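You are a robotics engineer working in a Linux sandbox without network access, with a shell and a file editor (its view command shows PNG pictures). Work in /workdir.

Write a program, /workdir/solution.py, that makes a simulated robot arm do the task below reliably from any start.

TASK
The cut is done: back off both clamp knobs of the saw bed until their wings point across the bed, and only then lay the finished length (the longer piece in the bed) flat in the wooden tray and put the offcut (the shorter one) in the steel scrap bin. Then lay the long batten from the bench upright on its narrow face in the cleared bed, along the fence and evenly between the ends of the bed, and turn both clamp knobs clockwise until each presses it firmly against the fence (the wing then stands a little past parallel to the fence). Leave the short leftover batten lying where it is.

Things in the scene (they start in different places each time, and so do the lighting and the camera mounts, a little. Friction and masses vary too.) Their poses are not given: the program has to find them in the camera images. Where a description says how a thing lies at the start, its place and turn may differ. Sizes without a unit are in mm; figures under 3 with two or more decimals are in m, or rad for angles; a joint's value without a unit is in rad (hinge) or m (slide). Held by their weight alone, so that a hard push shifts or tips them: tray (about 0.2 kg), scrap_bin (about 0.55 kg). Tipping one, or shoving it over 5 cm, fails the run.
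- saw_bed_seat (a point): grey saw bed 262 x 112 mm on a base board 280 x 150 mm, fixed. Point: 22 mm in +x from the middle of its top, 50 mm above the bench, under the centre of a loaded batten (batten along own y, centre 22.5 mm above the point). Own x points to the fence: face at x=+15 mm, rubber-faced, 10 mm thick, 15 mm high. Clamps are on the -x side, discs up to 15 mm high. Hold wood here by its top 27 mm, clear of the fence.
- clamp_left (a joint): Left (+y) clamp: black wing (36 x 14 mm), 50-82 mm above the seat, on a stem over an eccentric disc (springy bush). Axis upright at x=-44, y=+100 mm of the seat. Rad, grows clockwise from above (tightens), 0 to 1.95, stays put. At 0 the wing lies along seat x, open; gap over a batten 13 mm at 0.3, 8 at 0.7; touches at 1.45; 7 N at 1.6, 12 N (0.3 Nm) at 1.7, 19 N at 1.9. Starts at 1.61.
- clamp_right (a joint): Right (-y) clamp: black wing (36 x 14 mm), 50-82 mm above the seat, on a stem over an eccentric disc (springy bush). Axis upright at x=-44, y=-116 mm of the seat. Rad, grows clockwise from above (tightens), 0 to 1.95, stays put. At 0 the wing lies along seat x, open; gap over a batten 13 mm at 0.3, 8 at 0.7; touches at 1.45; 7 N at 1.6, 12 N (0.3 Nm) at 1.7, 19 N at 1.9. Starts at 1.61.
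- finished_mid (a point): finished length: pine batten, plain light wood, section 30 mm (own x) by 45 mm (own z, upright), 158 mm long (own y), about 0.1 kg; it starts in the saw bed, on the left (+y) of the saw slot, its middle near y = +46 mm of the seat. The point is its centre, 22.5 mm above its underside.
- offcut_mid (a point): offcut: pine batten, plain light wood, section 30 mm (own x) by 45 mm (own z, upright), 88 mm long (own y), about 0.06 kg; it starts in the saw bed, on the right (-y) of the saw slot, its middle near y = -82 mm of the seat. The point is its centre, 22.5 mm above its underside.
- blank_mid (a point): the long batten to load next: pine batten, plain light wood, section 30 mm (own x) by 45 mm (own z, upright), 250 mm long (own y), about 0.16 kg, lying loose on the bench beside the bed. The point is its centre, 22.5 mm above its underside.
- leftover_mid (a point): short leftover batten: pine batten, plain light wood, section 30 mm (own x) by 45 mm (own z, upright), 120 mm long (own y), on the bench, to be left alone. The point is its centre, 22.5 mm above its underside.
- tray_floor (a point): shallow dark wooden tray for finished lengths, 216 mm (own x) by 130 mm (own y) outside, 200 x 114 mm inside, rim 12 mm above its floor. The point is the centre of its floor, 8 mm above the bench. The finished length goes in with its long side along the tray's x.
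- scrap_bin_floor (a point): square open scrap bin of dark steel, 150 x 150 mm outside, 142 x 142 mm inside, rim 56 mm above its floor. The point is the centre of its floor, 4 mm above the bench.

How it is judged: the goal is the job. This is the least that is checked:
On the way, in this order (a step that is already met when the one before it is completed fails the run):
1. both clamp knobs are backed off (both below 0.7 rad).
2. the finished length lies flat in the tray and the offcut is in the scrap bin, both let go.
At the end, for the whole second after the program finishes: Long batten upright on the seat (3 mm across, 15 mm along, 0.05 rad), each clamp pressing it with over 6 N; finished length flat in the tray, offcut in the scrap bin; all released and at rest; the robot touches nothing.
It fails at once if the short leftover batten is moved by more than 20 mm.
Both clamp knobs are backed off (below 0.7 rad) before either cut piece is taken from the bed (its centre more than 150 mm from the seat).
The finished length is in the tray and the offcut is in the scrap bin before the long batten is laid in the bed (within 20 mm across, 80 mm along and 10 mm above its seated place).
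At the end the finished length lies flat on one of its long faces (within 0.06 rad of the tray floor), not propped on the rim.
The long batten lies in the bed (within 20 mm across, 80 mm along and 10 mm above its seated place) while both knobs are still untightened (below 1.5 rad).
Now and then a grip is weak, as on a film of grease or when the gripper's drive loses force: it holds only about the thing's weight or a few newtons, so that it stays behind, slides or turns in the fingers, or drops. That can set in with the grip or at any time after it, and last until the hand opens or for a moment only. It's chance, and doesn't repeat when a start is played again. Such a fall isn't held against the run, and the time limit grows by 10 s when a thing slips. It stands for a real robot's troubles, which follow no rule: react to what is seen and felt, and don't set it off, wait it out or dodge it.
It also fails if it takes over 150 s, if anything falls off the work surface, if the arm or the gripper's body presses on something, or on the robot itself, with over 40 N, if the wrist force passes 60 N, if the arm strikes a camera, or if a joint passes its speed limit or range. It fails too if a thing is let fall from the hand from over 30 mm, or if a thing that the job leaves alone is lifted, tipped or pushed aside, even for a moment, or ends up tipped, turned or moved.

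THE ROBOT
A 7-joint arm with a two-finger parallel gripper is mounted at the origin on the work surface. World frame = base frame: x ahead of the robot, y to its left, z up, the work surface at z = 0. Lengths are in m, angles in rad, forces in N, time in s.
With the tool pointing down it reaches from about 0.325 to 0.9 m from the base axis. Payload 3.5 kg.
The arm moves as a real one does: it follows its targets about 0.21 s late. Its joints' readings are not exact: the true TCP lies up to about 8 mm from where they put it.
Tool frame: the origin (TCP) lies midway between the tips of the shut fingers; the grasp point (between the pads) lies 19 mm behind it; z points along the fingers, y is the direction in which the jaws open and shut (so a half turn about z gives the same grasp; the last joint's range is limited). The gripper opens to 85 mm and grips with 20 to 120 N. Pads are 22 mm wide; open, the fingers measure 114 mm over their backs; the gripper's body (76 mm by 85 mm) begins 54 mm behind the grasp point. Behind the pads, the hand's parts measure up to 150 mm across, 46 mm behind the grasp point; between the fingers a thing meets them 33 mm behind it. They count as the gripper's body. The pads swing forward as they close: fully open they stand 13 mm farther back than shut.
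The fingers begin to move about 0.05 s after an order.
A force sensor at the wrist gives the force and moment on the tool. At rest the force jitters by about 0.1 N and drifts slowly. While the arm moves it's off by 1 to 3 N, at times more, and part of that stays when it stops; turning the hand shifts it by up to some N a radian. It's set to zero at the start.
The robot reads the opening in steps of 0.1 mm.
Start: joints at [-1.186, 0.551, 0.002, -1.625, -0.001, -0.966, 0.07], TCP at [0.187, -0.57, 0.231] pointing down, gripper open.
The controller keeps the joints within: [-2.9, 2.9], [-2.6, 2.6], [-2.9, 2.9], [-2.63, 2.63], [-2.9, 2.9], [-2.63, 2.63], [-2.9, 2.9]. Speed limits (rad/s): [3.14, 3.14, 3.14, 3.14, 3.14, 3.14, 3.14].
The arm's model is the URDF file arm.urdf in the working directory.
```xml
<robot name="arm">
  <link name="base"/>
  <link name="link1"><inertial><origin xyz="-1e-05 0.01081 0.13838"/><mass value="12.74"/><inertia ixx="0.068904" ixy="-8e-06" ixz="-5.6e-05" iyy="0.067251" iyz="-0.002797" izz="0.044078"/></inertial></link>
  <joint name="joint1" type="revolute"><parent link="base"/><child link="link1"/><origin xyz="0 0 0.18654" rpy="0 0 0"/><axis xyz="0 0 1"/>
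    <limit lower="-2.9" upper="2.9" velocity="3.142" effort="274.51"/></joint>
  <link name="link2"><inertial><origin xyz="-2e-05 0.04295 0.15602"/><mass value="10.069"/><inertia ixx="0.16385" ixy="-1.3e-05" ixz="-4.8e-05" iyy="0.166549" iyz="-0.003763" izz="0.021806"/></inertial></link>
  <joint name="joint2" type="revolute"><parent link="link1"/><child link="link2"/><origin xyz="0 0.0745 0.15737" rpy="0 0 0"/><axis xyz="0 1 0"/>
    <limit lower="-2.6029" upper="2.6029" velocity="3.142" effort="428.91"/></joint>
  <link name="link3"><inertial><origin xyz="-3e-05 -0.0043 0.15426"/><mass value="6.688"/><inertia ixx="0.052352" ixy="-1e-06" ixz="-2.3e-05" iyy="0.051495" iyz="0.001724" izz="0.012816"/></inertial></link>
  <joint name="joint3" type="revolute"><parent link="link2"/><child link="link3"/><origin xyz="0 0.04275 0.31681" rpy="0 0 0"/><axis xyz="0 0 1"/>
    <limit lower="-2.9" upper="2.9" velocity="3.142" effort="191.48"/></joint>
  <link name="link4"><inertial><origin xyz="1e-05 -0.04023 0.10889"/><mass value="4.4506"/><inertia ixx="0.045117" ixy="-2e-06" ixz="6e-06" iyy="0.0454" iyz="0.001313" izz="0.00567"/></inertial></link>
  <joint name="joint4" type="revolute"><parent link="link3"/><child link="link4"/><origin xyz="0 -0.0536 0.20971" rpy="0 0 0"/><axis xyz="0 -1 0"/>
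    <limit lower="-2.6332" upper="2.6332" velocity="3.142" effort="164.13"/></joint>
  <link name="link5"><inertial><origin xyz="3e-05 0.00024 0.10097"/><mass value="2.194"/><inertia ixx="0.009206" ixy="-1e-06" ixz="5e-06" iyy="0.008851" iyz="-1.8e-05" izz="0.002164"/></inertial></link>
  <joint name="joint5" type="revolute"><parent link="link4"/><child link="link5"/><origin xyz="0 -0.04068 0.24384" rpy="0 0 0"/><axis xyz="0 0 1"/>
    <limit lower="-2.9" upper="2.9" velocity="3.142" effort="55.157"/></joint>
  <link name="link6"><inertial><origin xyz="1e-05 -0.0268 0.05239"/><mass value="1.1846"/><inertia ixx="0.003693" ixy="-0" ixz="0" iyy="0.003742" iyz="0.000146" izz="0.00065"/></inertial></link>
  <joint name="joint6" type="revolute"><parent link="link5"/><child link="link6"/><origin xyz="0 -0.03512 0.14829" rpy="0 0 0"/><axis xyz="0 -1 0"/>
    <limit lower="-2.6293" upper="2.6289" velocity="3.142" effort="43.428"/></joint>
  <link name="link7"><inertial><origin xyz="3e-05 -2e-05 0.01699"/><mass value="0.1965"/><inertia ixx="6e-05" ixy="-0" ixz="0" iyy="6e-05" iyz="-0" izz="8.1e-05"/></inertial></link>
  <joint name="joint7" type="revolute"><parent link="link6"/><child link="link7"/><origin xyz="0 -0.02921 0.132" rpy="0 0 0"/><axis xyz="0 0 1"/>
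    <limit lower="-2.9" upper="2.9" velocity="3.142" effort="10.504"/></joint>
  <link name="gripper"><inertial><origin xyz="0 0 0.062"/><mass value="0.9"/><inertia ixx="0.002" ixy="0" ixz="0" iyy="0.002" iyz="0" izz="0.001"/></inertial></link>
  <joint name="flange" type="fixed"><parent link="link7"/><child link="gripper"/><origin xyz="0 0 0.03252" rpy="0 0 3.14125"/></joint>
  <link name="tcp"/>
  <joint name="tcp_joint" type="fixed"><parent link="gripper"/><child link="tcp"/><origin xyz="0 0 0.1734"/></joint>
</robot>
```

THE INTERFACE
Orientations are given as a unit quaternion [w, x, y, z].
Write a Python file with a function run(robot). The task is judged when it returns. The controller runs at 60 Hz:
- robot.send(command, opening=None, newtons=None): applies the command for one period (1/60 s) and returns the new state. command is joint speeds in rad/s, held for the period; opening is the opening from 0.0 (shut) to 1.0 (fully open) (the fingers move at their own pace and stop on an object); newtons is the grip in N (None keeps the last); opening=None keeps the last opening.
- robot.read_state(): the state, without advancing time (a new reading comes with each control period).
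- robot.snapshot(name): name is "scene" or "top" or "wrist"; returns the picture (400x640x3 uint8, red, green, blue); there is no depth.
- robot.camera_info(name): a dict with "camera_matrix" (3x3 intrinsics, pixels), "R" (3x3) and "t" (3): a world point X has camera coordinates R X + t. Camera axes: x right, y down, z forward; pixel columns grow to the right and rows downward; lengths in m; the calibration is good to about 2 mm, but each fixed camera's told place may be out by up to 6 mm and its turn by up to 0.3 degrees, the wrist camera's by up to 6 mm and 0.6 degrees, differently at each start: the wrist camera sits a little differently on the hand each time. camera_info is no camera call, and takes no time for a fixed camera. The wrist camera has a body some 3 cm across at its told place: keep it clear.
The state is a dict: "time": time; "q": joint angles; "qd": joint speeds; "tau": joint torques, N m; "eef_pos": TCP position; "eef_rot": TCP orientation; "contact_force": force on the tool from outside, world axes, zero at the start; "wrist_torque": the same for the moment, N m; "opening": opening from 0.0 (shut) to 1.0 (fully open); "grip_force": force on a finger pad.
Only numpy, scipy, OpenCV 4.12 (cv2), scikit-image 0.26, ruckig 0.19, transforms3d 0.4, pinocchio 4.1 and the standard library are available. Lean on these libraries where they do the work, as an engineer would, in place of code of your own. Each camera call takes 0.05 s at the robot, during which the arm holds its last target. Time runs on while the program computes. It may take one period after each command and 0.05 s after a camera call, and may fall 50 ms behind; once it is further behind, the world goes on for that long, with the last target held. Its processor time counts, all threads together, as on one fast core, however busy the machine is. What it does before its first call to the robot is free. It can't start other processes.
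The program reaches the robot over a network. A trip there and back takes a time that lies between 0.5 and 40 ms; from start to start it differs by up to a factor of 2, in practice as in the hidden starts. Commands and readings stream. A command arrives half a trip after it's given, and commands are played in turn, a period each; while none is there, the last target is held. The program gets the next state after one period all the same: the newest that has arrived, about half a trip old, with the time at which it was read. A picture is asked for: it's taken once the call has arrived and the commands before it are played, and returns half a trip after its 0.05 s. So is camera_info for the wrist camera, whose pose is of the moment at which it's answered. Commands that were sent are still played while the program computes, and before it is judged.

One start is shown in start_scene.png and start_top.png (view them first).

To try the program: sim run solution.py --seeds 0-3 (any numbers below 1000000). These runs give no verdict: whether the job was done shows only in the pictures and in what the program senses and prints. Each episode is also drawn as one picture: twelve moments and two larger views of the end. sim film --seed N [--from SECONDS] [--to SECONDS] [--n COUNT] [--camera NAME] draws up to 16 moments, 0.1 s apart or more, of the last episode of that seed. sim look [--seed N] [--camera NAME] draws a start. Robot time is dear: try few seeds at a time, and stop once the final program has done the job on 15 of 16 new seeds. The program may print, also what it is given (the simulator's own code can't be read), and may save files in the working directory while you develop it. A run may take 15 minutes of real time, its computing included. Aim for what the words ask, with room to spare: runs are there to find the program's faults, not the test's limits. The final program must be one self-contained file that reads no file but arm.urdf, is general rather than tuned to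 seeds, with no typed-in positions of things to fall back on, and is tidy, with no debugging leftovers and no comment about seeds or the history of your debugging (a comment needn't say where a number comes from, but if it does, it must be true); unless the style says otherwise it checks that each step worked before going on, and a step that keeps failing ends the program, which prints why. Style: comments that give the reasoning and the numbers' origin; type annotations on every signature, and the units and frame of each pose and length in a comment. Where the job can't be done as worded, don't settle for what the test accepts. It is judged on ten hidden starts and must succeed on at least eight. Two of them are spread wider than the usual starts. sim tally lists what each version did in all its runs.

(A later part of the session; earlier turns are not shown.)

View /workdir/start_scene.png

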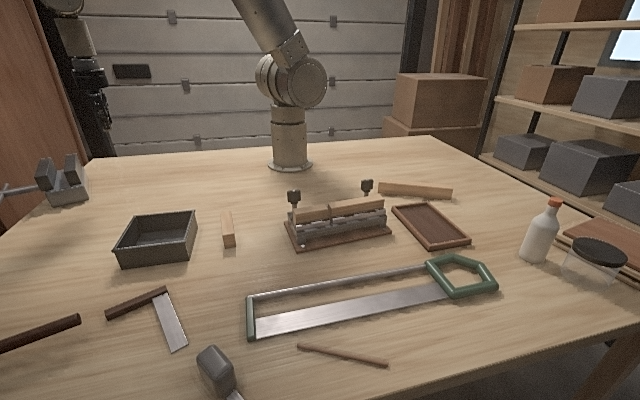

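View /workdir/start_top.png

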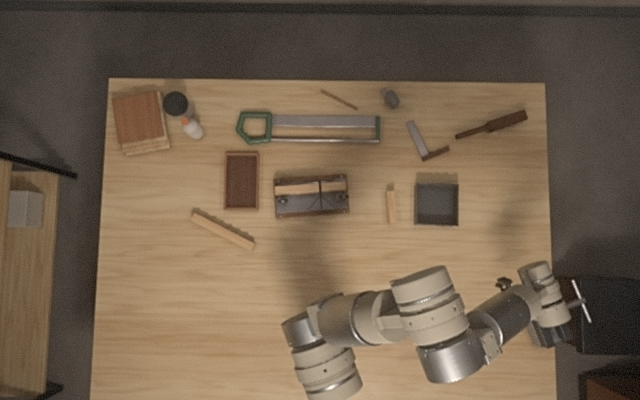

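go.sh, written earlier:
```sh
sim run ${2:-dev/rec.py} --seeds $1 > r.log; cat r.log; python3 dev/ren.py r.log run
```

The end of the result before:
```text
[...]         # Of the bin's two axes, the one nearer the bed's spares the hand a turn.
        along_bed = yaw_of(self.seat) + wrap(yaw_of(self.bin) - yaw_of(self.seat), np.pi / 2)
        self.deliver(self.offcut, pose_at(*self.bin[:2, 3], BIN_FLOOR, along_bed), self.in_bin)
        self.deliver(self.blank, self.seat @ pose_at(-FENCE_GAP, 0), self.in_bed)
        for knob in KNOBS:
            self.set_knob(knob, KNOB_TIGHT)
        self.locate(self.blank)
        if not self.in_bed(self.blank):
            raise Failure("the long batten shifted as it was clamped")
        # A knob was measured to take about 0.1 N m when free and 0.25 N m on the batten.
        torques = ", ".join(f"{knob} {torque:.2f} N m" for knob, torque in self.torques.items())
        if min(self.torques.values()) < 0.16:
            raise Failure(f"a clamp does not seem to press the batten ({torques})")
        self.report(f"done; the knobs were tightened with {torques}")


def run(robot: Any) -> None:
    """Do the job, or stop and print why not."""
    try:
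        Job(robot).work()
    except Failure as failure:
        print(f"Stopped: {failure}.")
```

```bash
cd /workdir && wc -l solution.py && sed -n 1,520p solution.py
```

```bash
cd /workdir && sed -n 520,960p solution.py
```

```bash
cd /workdir && sed -n 960,1400p solution.py; cat dev/ed.py dev/go.sh dev/rec.py dev/drop.py
```

```text
1339 solution.py
from __future__ import annotations

import itertools
from dataclasses import dataclass, replace
from operator import itemgetter
from typing import Any, Callable, Sequence

import cv2
import numpy as np
import pinocchio as pin
import ruckig
from scipy.optimize import differential_evolution, least_squares
from scipy.spatial.transform import Rotation

Array = np.ndarray
State = dict[str, Any]

cv2.setNumThreads(1)  # all threads' time is charged, so extra ones gain nothing

# ---------------------------------------------------------------------------------------------
# The things, from the task's description. Lengths in m.
# ---------------------------------------------------------------------------------------------
WIDTH, HEIGHT = 0.030, 0.045  # section of every batten, standing upright
SEAT_Z = 0.050  # top of the saw bed above the bench
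BED_MID_X = -0.022  # middle of the bed's top, seat frame
BED_SIZE = (0.112, 0.262)  # along the seat's x and y
BOARD_SIZE = (0.150, 0.280)
KNOBS = {"left": (-0.044, 0.100), "right": (-0.044, -0.116)}  # x, y of the axes, seat frame
WING_SIZE = (0.036, 0.014, 0.032)
WING_TOP = 0.082  # above the seat
TRAY_SIZE, TRAY_INSIDE = (0.216, 0.130), (0.200, 0.114)
TRAY_FLOOR, TRAY_RIM = 0.008, 0.020  # above the bench
BIN_SIZE, BIN_INSIDE = (0.150, 0.150), (0.142, 0.142)
BIN_FLOOR, BIN_RIM = 0.004, 0.060  # above the bench
FINISHED_LENGTH, OFFCUT_LENGTH, BLANK_LENGTH, LEFTOVER_LENGTH = 0.158, 0.088, 0.250, 0.120
FINISHED_Y, OFFCUT_Y = 0.046, -0.082  # middles of the cut pieces, seat frame


class Failure(Exception):
    """A step that kept failing; the message says why."""


# ---------------------------------------------------------------------------------------------
# Geometry. A pose is a 4 x 4 matrix (m) from a thing's own frame to the world.
# ---------------------------------------------------------------------------------------------
def pose_at(x: float, y: float, z: float = 0.0, yaw: float = 0.0) -> Array:
    """Pose at x, y, z (m), turned by yaw (rad) about the vertical."""
    c, s = np.cos(yaw), np.sin(yaw)
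    return np.array([[c, -s, 0, x], [s, c, 0, y], [0, 0, 1, z], [0, 0, 0, 1.0]])


def nudges(steps: Array) -> Array:
    """Poses (n, 4, 4) from rows of a shift (m) and a rotation vector (rad)."""
    poses = np.tile(np.eye(4), (len(steps), 1, 1))
    poses[:, :3, :3] = Rotation.from_rotvec(steps[:, 3:]).as_matrix()
    poses[:, :3, 3] = steps[:, :3]
    return poses


def yaw_of(pose: Array) -> float:
    """Heading (rad) of the pose's x axis."""
    return float(np.arctan2(pose[1, 0], pose[0, 0]))


def wrap(angle: float, period: float = 2 * np.pi) -> float:
    """The angle (rad) brought within half a period of zero."""
    return (angle + period / 2) % period - period / 2


def transform(pose: Array, points: Array | Sequence[float]) -> Array:
    """Points (m) carried from the pose's own frame into its parent frame."""
    return np.asarray(points) @ pose[:3, :3].T + pose[:3, 3]


def corners(size: Sequence[float], z: float = 0.0, centre: Sequence[float] = (0, 0)) -> Array:
    """Corners (4, 3), anticlockwise, of a level rectangle; all in m."""
    signs = np.array([[1, -1], [1, 1], [-1, 1], [-1, -1]])
    return np.c_[signs * np.array(size[:2]) / 2 + centre, np.full(4, z)]


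def box_edges(size: Sequence[float], low: float, high: float,
              centre: Sequence[float] = (0, 0)) -> Array:
    """Edges of a box between two heights (m, own frame), as (n, 4, 3): both ends, then the
    normals of the two faces that tell whether a camera sees the edge. The top four come first."""
    top, bottom = corners(size, high, centre), corners(size, low, centre)
    sides = np.array([[1, 0, 0], [0, 1, 0], [-1, 0, 0], [0, -1, 0]])
    up = np.array([0, 0, 1])
    return np.array([[top[i], top[(i + 1) % 4], sides[i], up] for i in range(4)]
                    + [[bottom[i], bottom[(i + 1) % 4], sides[i], sides[i]] for i in range(4)]
                    + [[bottom[i], top[i], sides[i], sides[i - 1]] for i in range(4)], float)


# Own frames: the tray's and the bin's lie on the bench under their centres, the bed's is the seat.
TRAY_EDGES = np.r_[box_edges(TRAY_SIZE, 0, TRAY_RIM), box_edges(TRAY_INSIDE, 0, TRAY_RIM)[:4]]
BIN_EDGES = box_edges(BIN_SIZE, 0, BIN_RIM)


# ---------------------------------------------------------------------------------------------
# Vision: models of known size are fitted to the colour edges in calibrated pictures.
# ---------------------------------------------------------------------------------------------
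class View:
    """A picture with its intrinsics (pixels) and its camera's pose (world, m)."""

    # Pine and bench differ far less in hue than the grain varies in brightness, so the two hue
    # channels count more in an edge.
    EDGE_WEIGHTS = np.float32([1, 4, 2])

    def __init__(self, rgb: Array, intrinsics: Array, pose: Array,
                 usable: Array | None = None) -> None:
        self.rgb, self.intrinsics, self.pose = rgb, intrinsics, pose
        self.usable = np.ones(rgb.shape[:2], np.float32) if usable is None else usable
        # Logarithms turn lighting into an offset; the added 6 keeps noise in black areas small.
        # Channels: brightness, red over green, green over blue.
        mix = np.float32([[1 / 3, 1 / 3, 1 / 3], [1, -1, 0], [0, 1, -1]])
        self.colour = cv2.transform(np.log(rgb.astype(np.float32) + 6), mix)
        self._gradients: dict[float, tuple[Array, Array]] = {}

    def matrix(self) -> Array:
        """The 3 x 4 projection from the world (m) to pixels."""
        return self.intrinsics @ np.linalg.inv(self.pose)[:3]

    def project(self, points: Array) -> Array:
        """Pixels of world points (m)."""
        matrix = self.matrix()
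        image = np.asarray(points) @ matrix[:, :3].T + matrix[:, 3]
        return image[..., :2] / image[..., 2:]

    def shows(self, points: Array) -> Array:
        """Which world points (m) fall inside the picture and clear of the fingers."""
        column, row = np.moveaxis(np.round(self.project(points)).astype(int), -1, 0)
        inside = (row >= 4) & (row < 396) & (column >= 4) & (column < 636)
        return inside & (self.usable[row.clip(0, 399), column.clip(0, 639)] > 0)

    def rectify(self, image: Array, plane: Array, size: Sequence[float], cell: float) -> Array:
        """The image resampled on the x-y plane of a pose (world, m), centred on it: columns
        along its x, rows along its y, size and cell in m."""
        columns, rows = (round(side / cell) | 1 for side in size)
        grid = np.array([[cell, 0, -cell * (columns // 2)], [0, cell, -cell * (rows // 2)],
                         [0, 0, 0], [0, 0, 1]])
        return cv2.warpPerspective(image, self.matrix() @ plane @ grid, (columns, rows),
                                   flags=cv2.INTER_LINEAR | cv2.WARP_INVERSE_MAP,
                                   borderMode=cv2.BORDER_CONSTANT)

    def gradients(self, blur: float) -> tuple[Array, Array]:
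        """Colour gradients along columns and rows, scaled so that a sharp step gives its height
        at any blur (pixels)."""
        if blur not in self._gradients:
            smooth = cv2.GaussianBlur(self.colour * self.EDGE_WEIGHTS, (0, 0), blur)
            scale = np.sqrt(2 * np.pi * (blur**2 + 1)) / 8
            self._gradients[blur] = (cv2.Sobel(smooth, -1, 1, 0, scale=scale),
                                     cv2.Sobel(smooth, -1, 0, 1, scale=scale))
        return self._gradients[blur]


NOISE_STEP = 0.012  # about what pixel noise alone gives as a step in log colour


class EdgeMatch:
    """Compares a model's edges with pictures, at poses (world, m) close to an anchor pose."""

    # Copies of the model, shifted up to 4 cm off any real edge, tell how rough the background is in
    # each edge's direction: a step along the bench's grain must be far higher to mean anything.
    DECOYS = nudges(np.c_[np.random.default_rng(0).uniform(-0.04, 0.04, (25, 3)), np.zeros((25, 3))])

    def __init__(self, edges: Array, anchor: Array, views: Sequence[View], blur: float) -> None:
        # The gradient is averaged with its sign over stretches of up to 5 cm: noise and crossing
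        # grain cancel, while what lies behind an edge may still change along it.
        parts = (np.linalg.norm(edges[:, 1] - edges[:, 0], axis=1) / 0.05).astype(int) + 1
        owner = np.repeat(np.arange(len(edges)), parts)
        share = np.concatenate([(np.arange(6 * n) + 0.5) / (6 * n) for n in parts]).reshape(-1, 6, 1)
        stretches = edges[owner, None, 0] * (1 - share) + edges[owner, None, 1] * share
        self.anchor, self.blur = anchor, blur
        self.sights: list[tuple[View, Array, Array]] = []
        self.owners = owner[:0]
        for view in views:
            eye = transform(np.linalg.inv(anchor), view.pose[:3, 3])
            facing = np.einsum("nfk,nk->nf", edges[:, 2:], eye - edges[:, 0]).max(axis=1) > 0
            world = transform(anchor, stretches)
            pixels = np.linalg.norm(view.project(world[:, 5]) - view.project(world[:, 0]), axis=1)
            shown = facing[owner] & (view.shows(world).sum(axis=1) >= 4) & (pixels > 10)
            if shown.any():
                points = np.float32(np.insert(stretches[shown].reshape(-1, 3), 3, 1, axis=1).T)
                rough = np.median(self.steps(view, points, anchor @ self.DECOYS), axis=0)
                self.sights.append((view, points, rough + NOISE_STEP))
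                self.owners = np.r_[self.owners, owner[shown]]

    def steps(self, view: View, points: Array, poses: Array) -> Array:
        """Colour steps (pose, stretch, channel) across stretches of six points (own frame, m)."""
        image = np.float32(view.matrix() @ poses) @ points
        u, v = image[:, 0] / image[:, 2], image[:, 1] / image[:, 2]
        du, dv = (w[:, 5::6, None] - w[:, ::6, None] for w in (u, v))
        gu, gv = (cv2.resize(cv2.remap(part, u, v, cv2.INTER_LINEAR), du.shape[1::-1],
                             interpolation=cv2.INTER_AREA) for part in view.gradients(self.blur))
        return np.abs(gu * dv - gv * du) / (np.hypot(du, dv) + 1e-6)

    def salience(self, poses: Array) -> Array:
        """Squared steps (pose, stretch), where 1 is three times the background's roughness."""
        return np.hstack([np.zeros((len(poses), 0))] + [
            ((self.steps(view, points, poses) / rough / 3) ** 2).sum(axis=2)
            for view, points, rough in self.sights])

    def score(self, poses: Array) -> Array:
        """The match at each pose. It mostly counts the stretches that show at all, so that one
        strong foreign edge cannot outweigh many faint true ones; the logarithm sharpens the peak."""
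        salience = self.salience(poses)
        worth = salience / (salience + 1) + 0.1 * np.log1p(salience)
        return worth.sum(axis=1) / max(1, len(self.owners))

    def support(self) -> float:
        """From 0 to 1, how well all the edges show at the anchor. A chance fit borrows some edges
        from other things but hardly all, so the weaker two thirds decide. Each of the first four,
        the top face's, that is out of sight counts as weak."""
        salience = self.salience(self.anchor[None])[0]
        shown = salience / (salience + 1)
        each = np.sort([shown[self.owners == edge].mean() if edge in self.owners else 0.3
                        for edge in set(self.owners) | {0, 1, 2, 3}])
        return float(each[:len(each) * 2 // 3].mean())


def fit(edges: Array, guess: Array, views: Sequence[View], reach: Sequence[float],
        blurs: Sequence[float] = (3.0, 1.5, 1.0, 1.0)) -> tuple[Array, float]:
    """Best pose (world, m) and its support, searched on ever finer grids around a guess. Reach:
    the half ranges, three at most, of shifts (m) along and turns (rad) about the thing's axes."""
    span, best = np.array(reach, float), guess
    for blur in blurs:
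        grid = itertools.product(*(np.linspace(-half, half, 9) if half else [0.0] for half in span))
        poses = best @ nudges(np.array(list(grid)))
        best = poses[EdgeMatch(edges, best, views, blur).score(poses).argmax()]
        span /= 3
    return best, EdgeMatch(edges, best, views, 1.0).support()


def fit_freely(edges: Array, guess: Array, views: Sequence[View],
               reach: Sequence[float]) -> tuple[Array, float]:
    """Like fit, but in up to six degrees of freedom, which are too many for a grid."""
    span, best = np.array(reach, float), guess
    for blur in (3.5, 2.0, 1.0):
        match = EdgeMatch(edges, best, views, blur)
        found = differential_evolution(lambda x: -match.score(match.anchor @ nudges(x.T)),
                                       np.c_[-span, span], x0=np.zeros(6), popsize=12, maxiter=22,
                                       tol=0, vectorized=True, updating="deferred", polish=False,
                                       seed=0)
        best = best @ nudges(found.x[None])[0]
        span /= 2.5
    return best, EdgeMatch(edges, best, views, 1.0).support()


def on_plane(shift: float, turn: float) -> tuple[float, ...]:
    """The reach of a fit for a thing that rests on a known level: shift in m, turn in rad."""
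    return (shift, shift, 0, 0, 0, turn)


Patch = tuple[float, Sequence[float], float]  # a weight, a size (m), a shift along own x (m)


class BenchMap:
    """The top camera's picture redrawn on a level grid over the arm's reach, with the bench's
    own colour taken off, for the first rough search."""

    CELL = 0.005  # m
    SIZE = (0.80, 1.60)  # m along the world's x and y
    MIDDLE = 0.55  # world x, m

    def __init__(self, top: View) -> None:
        colour = top.rectify(cv2.GaussianBlur(top.colour, (0, 0), 0.7),
                             pose_at(self.MIDDLE, 0, 0.035), self.SIZE, self.CELL)
        light, red, yellow = np.moveaxis(colour - np.median(colour, axis=(0, 1)), 2, 0)
        # Soft classes; their levels were read off sample pictures in varied light.
        self.grey = np.clip((-red - yellow - 0.10) / 0.14, 0, 1)
        self.dark = np.clip((-light - 0.10) / 0.5, 0, 1)
        self.brown = np.clip((-light + 5 * red - 2 * yellow - 0.15) / 0.7, 0, 1) * (1 - self.grey)
        rows, columns = np.indices(light.shape)
        self.xy = np.dstack([columns - columns.max() / 2, rows - rows.max() / 2]) * self.CELL
        self.xy[..., 0] += self.MIDDLE
        radius = np.linalg.norm(self.xy, axis=2)
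        self.free = (radius > 0.30) & (radius < 0.86)  # where a thing can be worked on
        self.occupied = self.grey > 0.5

    def take(self, pose: Array, size: Sequence[float]) -> None:
        """Mark a rectangle (world pose, size in m) as taken by a thing already found."""
        local = (self.xy - pose[:2, 3]) @ pose[:2, :2]
        inside = np.all(np.abs(local) < np.array(size) / 2, axis=2)
        self.free &= ~inside
        self.occupied |= inside
        for layer in (self.grey, self.dark, self.brown):
            layer[inside] = 0

    def is_bare(self, pose: Array, size: Sequence[float]) -> bool:
        """Whether a rectangle (world pose, size in m) holds next to nothing but light wood."""
        spots = np.dstack(np.meshgrid(np.linspace(-0.5, 0.5, 9), np.linspace(-0.5, 0.5, 21))) * size
        cells = (spots @ pose[:2, :2].T + pose[:2, 3] - self.xy[0, 0]) / self.CELL
        return cv2.remap(np.float32(self.occupied), np.float32(cells), None, cv2.INTER_NEAREST,
                         borderValue=1).mean() < 0.12

    def search(self, pattern: Sequence[tuple[Array, Sequence[Patch]]],
               period: float) -> tuple[Array, float]:
        """Best pose (world, m, on the bench) and score of a pattern: layers, each with patches whose
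        weighted means add up to the score. It repeats after turning by period (rad)."""
        axis = np.arange(-36, 37) * self.CELL

        def best_at(yaw: float) -> tuple[Array, float]:
            """Best pose (world, m) and score with the pattern turned by yaw (rad)."""
            x = np.cos(yaw) * axis + np.sin(yaw) * axis[:, None]
            y = -np.sin(yaw) * axis + np.cos(yaw) * axis[:, None]
            score = 0.0
            for layer, rectangles in pattern:
                kernel = np.zeros(x.shape, np.float32)
                for weight, size, shift in rectangles:
                    mask = (np.abs(x - shift) < size[0] / 2) & (np.abs(y) < size[1] / 2)
                    kernel += weight * mask / mask.sum()
                score = score + cv2.filter2D(layer, -1, kernel)
            peak = np.unravel_index(np.where(self.free, score, -np.inf).argmax(), score.shape)
            return pose_at(*self.xy[peak], 0, yaw), float(score[peak])

        rough = max(map(best_at, np.arange(0, period, 0.1)), key=itemgetter(1))[0]
        return max(map(best_at, yaw_of(rough) + np.linspace(-0.06, 0.06, 7)), key=itemgetter(1))

    def find_patch(self, layer: Array, size: Sequence[float], period: float) -> tuple[Array, float]:
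        """Like search, for one rectangle (m) that stands out from a 2 cm band around it."""
        outer = np.add(size, 0.04)
        share = np.prod(size) / np.prod(outer)
        patches = [(1 / (1 - share), size, 0.0), (-1 / (1 - share), outer, 0.0)]
        return self.search([(layer, patches)], period)


def find_fixtures(bench: BenchMap) -> tuple[Array, Array, Array]:
    """Rough poses (world, m) of the seat, the tray and the bin."""
    # From above, going towards the fence: brown board, grey bed, pale wood, dark fence and board.
    # The grey strip must also end where the bed does, which a saw blade's does not.
    seat, bed_score = bench.search(
        [(bench.brown, [(0.7, (0.016, 0.27), -0.088)]),
         (bench.grey, [(2.0, (0.058, 0.255), -0.046), (-1.0, (0.058, 0.34), -0.046),
                       (-0.7, (0.024, 0.24), 0.002)]),
         (bench.dark, [(-0.3, (0.020, 0.27), -0.115), (-0.7, (0.024, 0.24), 0.002),
                       (0.7, (0.026, 0.27), 0.036), (-0.3, (0.020, 0.27), 0.075)])], 2 * np.pi)
    bench.take(seat @ pose_at(BED_MID_X, 0), np.add(BOARD_SIZE, 0.01))
    steel = np.maximum(bench.grey, bench.dark * (1 - bench.brown))
    scrap_bin, bin_score = bench.find_patch(steel, BIN_SIZE, np.pi / 2)
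    bench.take(scrap_bin, np.add(BIN_SIZE, 0.01))
    tray, tray_score = bench.find_patch(bench.brown, TRAY_SIZE, np.pi)
    bench.take(tray, TRAY_SIZE)
    # Sample pictures scored at least 1.7, 0.5 and 0.5.
    if bed_score < 1.0 or bin_score < 0.25 or tray_score < 0.2:
        raise Failure("the top camera does not show the saw bed, the bin and the tray")
    return seat @ pose_at(0, 0, SEAT_Z), tray, scrap_bin


def top_faces(views: Sequence[View], area: Array, size: Sequence[float], face: Sequence[float],
              count: int, allowed: Callable[[Array], bool]) -> list[Array]:
    """Allowed poses (world, m), best first, where the views show the most of a level, pine-coloured
    face (width, length; m) in the plane of the area's pose, within size (m) around it."""
    cell = 0.005  # m
    # One mosaic of gradients for all views: edges in that plane coincide, the bench's grain blurs.
    mosaic, cover = 0.0, 1e-3
    for view in views:
        colour = view.rectify(cv2.GaussianBlur(view.colour, (0, 0), 1.5), area, size, cell)
        seen = cv2.erode(view.rectify(view.usable, area, size, cell), None)[..., None]
        steps = [cv2.Sobel(colour * view.EDGE_WEIGHTS, -1, dx, 1 - dx, ksize=1) for dx in (1, 0)]
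        limit = 1 / np.sqrt(1 + sum(step**2 for step in steps).sum(axis=2, keepdims=True) / 0.25**2)
        mosaic = mosaic + seen * np.dstack([steps[0] * limit, steps[1] * limit, pine_share(colour)])
        cover = cover + seen
    mosaic = np.float32(mosaic / cover)
    n = round(np.hypot(*size) / cell) | 1
    half = [round(extent / 2 / cell) for extent in face]
    middle = (np.array(mosaic.shape[1::-1]) - 1) / 2
    found = []
    for yaw in np.arange(0, np.pi, 0.07):
        turn = pose_at(0, 0, 0, yaw)[:2, :2]
        warp = np.c_[turn, middle - turn @ [n // 2, n // 2]]
        *across, pine = (cv2.warpAffine(layer, warp, (n, n), flags=cv2.INTER_LINEAR | cv2.WARP_INVERSE_MAP)
                         for layer in (*(cv2.transform(mosaic[..., :6], np.kron(axis, np.eye(3)))
                                         for axis in turn.T), mosaic[..., 6]))
        score = 0.0
        for axis, run in enumerate(((1, 2 * half[1] - 1), (2 * half[0] - 1, 1))):
            step = np.abs(cv2.blur(across[axis], run))
            step /= np.median(step[::4, ::4][pine[::4, ::4] > 0.5], axis=0) + NOISE_STEP / 3
            strength = np.log1p(np.sqrt(cv2.transform(step * step, np.ones((1, 3)))) / 2)
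            pair = [np.roll(strength, sign * half[axis], 1 - axis) for sign in (1, -1)]
            score = score + np.sqrt(pair[0] * pair[1]) / 2  # needs both opposite edges
        score *= cv2.blur(pine, (2 * half[0] - 1, 2 * half[1] - 1)) ** 3
        peaks = (score == cv2.dilate(score, np.ones((11, 5)))) & (score > max(0.1, score.max() / 3))
        found += [(float(score[row, column]), yaw, column - n // 2, row - n // 2)
                  for row, column in np.argwhere(peaks)]
    best: list[Array] = []
    for _, yaw, column, row in sorted(found, reverse=True):
        pose = area @ pose_at(0, 0, 0, yaw) @ pose_at(column * cell, row * cell)
        if all(np.linalg.norm(pose[:2, 3] - other[:2, 3]) > 0.012 for other in best) and allowed(pose):
            best.append(pose)
        if len(best) == count:
            break
    return best


def pine_share(colour: Array) -> Array:
    """1 where a View's colour could be pine (the bench passes too), 0 on steel, black and brown.
    Lit pine measured about 4.9, 0.19 and 0.22 in the three channels."""
    light, red, yellow = np.moveaxis(colour, -1, 0)
    return (np.clip((red + yellow - 0.20) / 0.1, 0, 1) * np.clip((light - 4.0) / 0.25, 0, 1)
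            * np.clip((red - 0.03) / 0.05, 0, 1) * np.clip((0.62 * yellow + 0.2 - red) / 0.06, 0, 1))


def wood_only(view: View) -> View:
    """The view with everything within 4 pixels of steel, black or dark brown masked out, so that
    tools and fixtures cannot lend their edges to a batten on the bench."""
    colour = cv2.GaussianBlur(view.colour, (0, 0), 1.0)
    colour[..., 0] += 0.6  # a batten's shaded side is this much darker than pine_share allows
    foreign = cv2.morphologyEx(np.uint8(pine_share(colour) < 0.15), cv2.MORPH_OPEN, np.ones((3, 3)))
    foreign = cv2.dilate(foreign, np.ones((9, 9)))
    return View(view.rgb, view.intrinsics, view.pose, view.usable * (1 - foreign))


# ---------------------------------------------------------------------------------------------
# The arm. A hand place is [x, y, z, heading, lean x, lean y]: the TCP (world, m), the heading of
# the tool's x axis, where the camera sits, and a lean as a world rotation vector (rad).
# ---------------------------------------------------------------------------------------------
PERIOD = 1 / 60  # s
STROKE = 0.085  # m, full opening
FEEL_SPEED = 0.03  # m/s; the arm's lag was measured to add about 1 N per mm/s to a hard contact
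UP = np.array([0, 0, 1.0, 0, 0, 0])  # a rise of 1 m, as a change of hand place
GRIP_FORCE = 70.0  # N; across a 22 mm pad it gives several times the knobs' 0.3 N m


def hand_at(point: Array | Sequence[float], heading: float,
            lean: Sequence[float] = (0.0, 0.0)) -> Array:
    """The hand place with the TCP at a point (world, m); heading and lean in rad."""
    return np.r_[point, heading, lean]


def hand_pose(place: Array) -> Array:
    """The TCP's pose (world, m) at a hand place."""
    pose = pose_at(*place[:4]) @ np.diag([1.0, -1, -1, 1])
    pose[:3, :3] = pin.exp3(np.array([place[4], place[5], 0.0])) @ pose[:3, :3]
    return pose


def hand_place(pose: Array, near_heading: float) -> Array:
    """The hand place of a TCP pose (world, m), its heading within a half turn of the one given."""
    axis = np.cross([0, 0, -1], pose[:3, 2])
    lean = axis / np.sinc(np.arccos(np.clip(-pose[2, 2], -1, 1)) / np.pi)
    heading = yaw_of(pin.exp3(-lean) @ pose[:3, :3])
    return hand_at(pose[:3, 3], near_heading + wrap(heading - near_heading), lean[:2])


def camera_pose(info: dict[str, Any]) -> Array:
    """A camera's pose (world, m) from its camera_info."""
    return np.linalg.inv(np.r_[np.c_[info["R"], info["t"]], [[0, 0, 0, 1]]])


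class Arm:
    """Straight-line motion of the hand, the gripper, and the wrist camera."""

    def __init__(self, robot: Any) -> None:
        self.model = pin.buildModelFromUrdf("arm.urdf")
        self.data = self.model.createData()
        self.tcp_frame = self.model.getFrameId("tcp")
        self.robot = robot
        self.state: State = robot.read_state()
        self.joint_error = np.zeros(7)  # rad, true angle less reading; set by the calibration
        info = robot.camera_info("wrist")
        self.intrinsics = np.array(info["camera_matrix"])
        self.mount = np.linalg.inv(self.tcp()) @ camera_pose(info)  # camera in the tool frame, m
        self.opening, self.newtons = 1.0, GRIP_FORCE  # as ordered
        self.planner = ruckig.Ruckig(6, PERIOD)
        self.plan, self.step = ruckig.InputParameter(6), ruckig.OutputParameter(6)
        self.plan.synchronization = ruckig.Synchronization.Phase  # keeps moves straight
        self.adopt_readings()

    def kinematics(self, joints: Array) -> Array:
        """TCP pose (world, m) at true joint angles (rad)."""
        pin.framesForwardKinematics(self.model, self.data, joints)
        return self.data.oMf[self.tcp_frame].homogeneous.copy()

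    def tcp(self) -> Array:
        """The measured TCP pose (world, m)."""
        return self.kinematics(self.state["q"] + self.joint_error)

    def adopt_readings(self) -> None:
        """At rest, take the readings as the commanded joints: speeds are all that is sent, so
        the controller's own target is otherwise unknown."""
        self.joints = np.array(self.state["q"], float)
        self.place = hand_place(self.tcp(), self.joints[0] - self.joints[6])
        self.rest()

    def rest(self) -> None:
        """Restart the planner from standstill at the commanded place."""
        # Rounded like the goals: ruckig fails on moves the size of a rounding error.
        self.plan.current_position = self.place.round(5).tolist()
        self.plan.current_velocity = self.plan.current_acceleration = [0.0] * 6

    def command(self, place: Array) -> None:
        """Command a hand place for one period."""
        goal, joints = hand_pose(place), self.joints + self.joint_error
        # The spare degree of freedom keeps the third joint near zero, and so the elbow up. A weaker
        # pull on the fifth lets the elbow take over where the wrist straightens, near the base.
        posture = np.eye(7)[[2, 4]] * [[1e-3], [1e-4]]
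        for _ in range(2):
            pose = self.kinematics(joints)
            error = np.r_[goal[:3, 3] - pose[:3, 3], pin.log3(goal[:3, :3] @ pose[:3, :3].T)]
            jacobian = pin.computeFrameJacobian(self.model, self.data, joints, self.tcp_frame,
                                                pin.LOCAL_WORLD_ALIGNED)
            joints += np.linalg.lstsq(np.r_[jacobian, posture], np.r_[error, -posture @ joints])[0]
        speeds = (joints - self.joint_error - self.joints) / PERIOD
        if np.any(np.abs(joints) > self.model.upperPositionLimit - 0.02):
            raise Failure("the next move would take a joint out of its range")
        speeds /= max(1.0, np.abs(speeds).max() / 2.6)  # rad/s, short of the limit of 3.14
        self.joints += speeds * PERIOD
        self.place = place.copy()
        self.state = self.robot.send(speeds, self.opening, self.newtons)

    def advance(self, goal: Array, speed: float, spin: float) -> bool:
        """One period of a move to a hand place at up to speed (m/s) and spin (rad/s). Returns
        whether the command has arrived."""
        self.plan.target_position = goal.round(5).tolist()
        self.plan.max_velocity = [speed] * 3 + [spin, 0.7, 0.7]
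        self.plan.max_acceleration = [1.2] * 3 + [4.5, 2.0, 2.0]
        self.plan.max_jerk = [8.0] * 3 + [30.0, 15.0, 15.0]
        result = self.planner.update(self.plan, self.step)
        self.step.pass_to_input(self.plan)
        self.command(np.array(self.step.new_position))
        if result == ruckig.Result.Finished:
```

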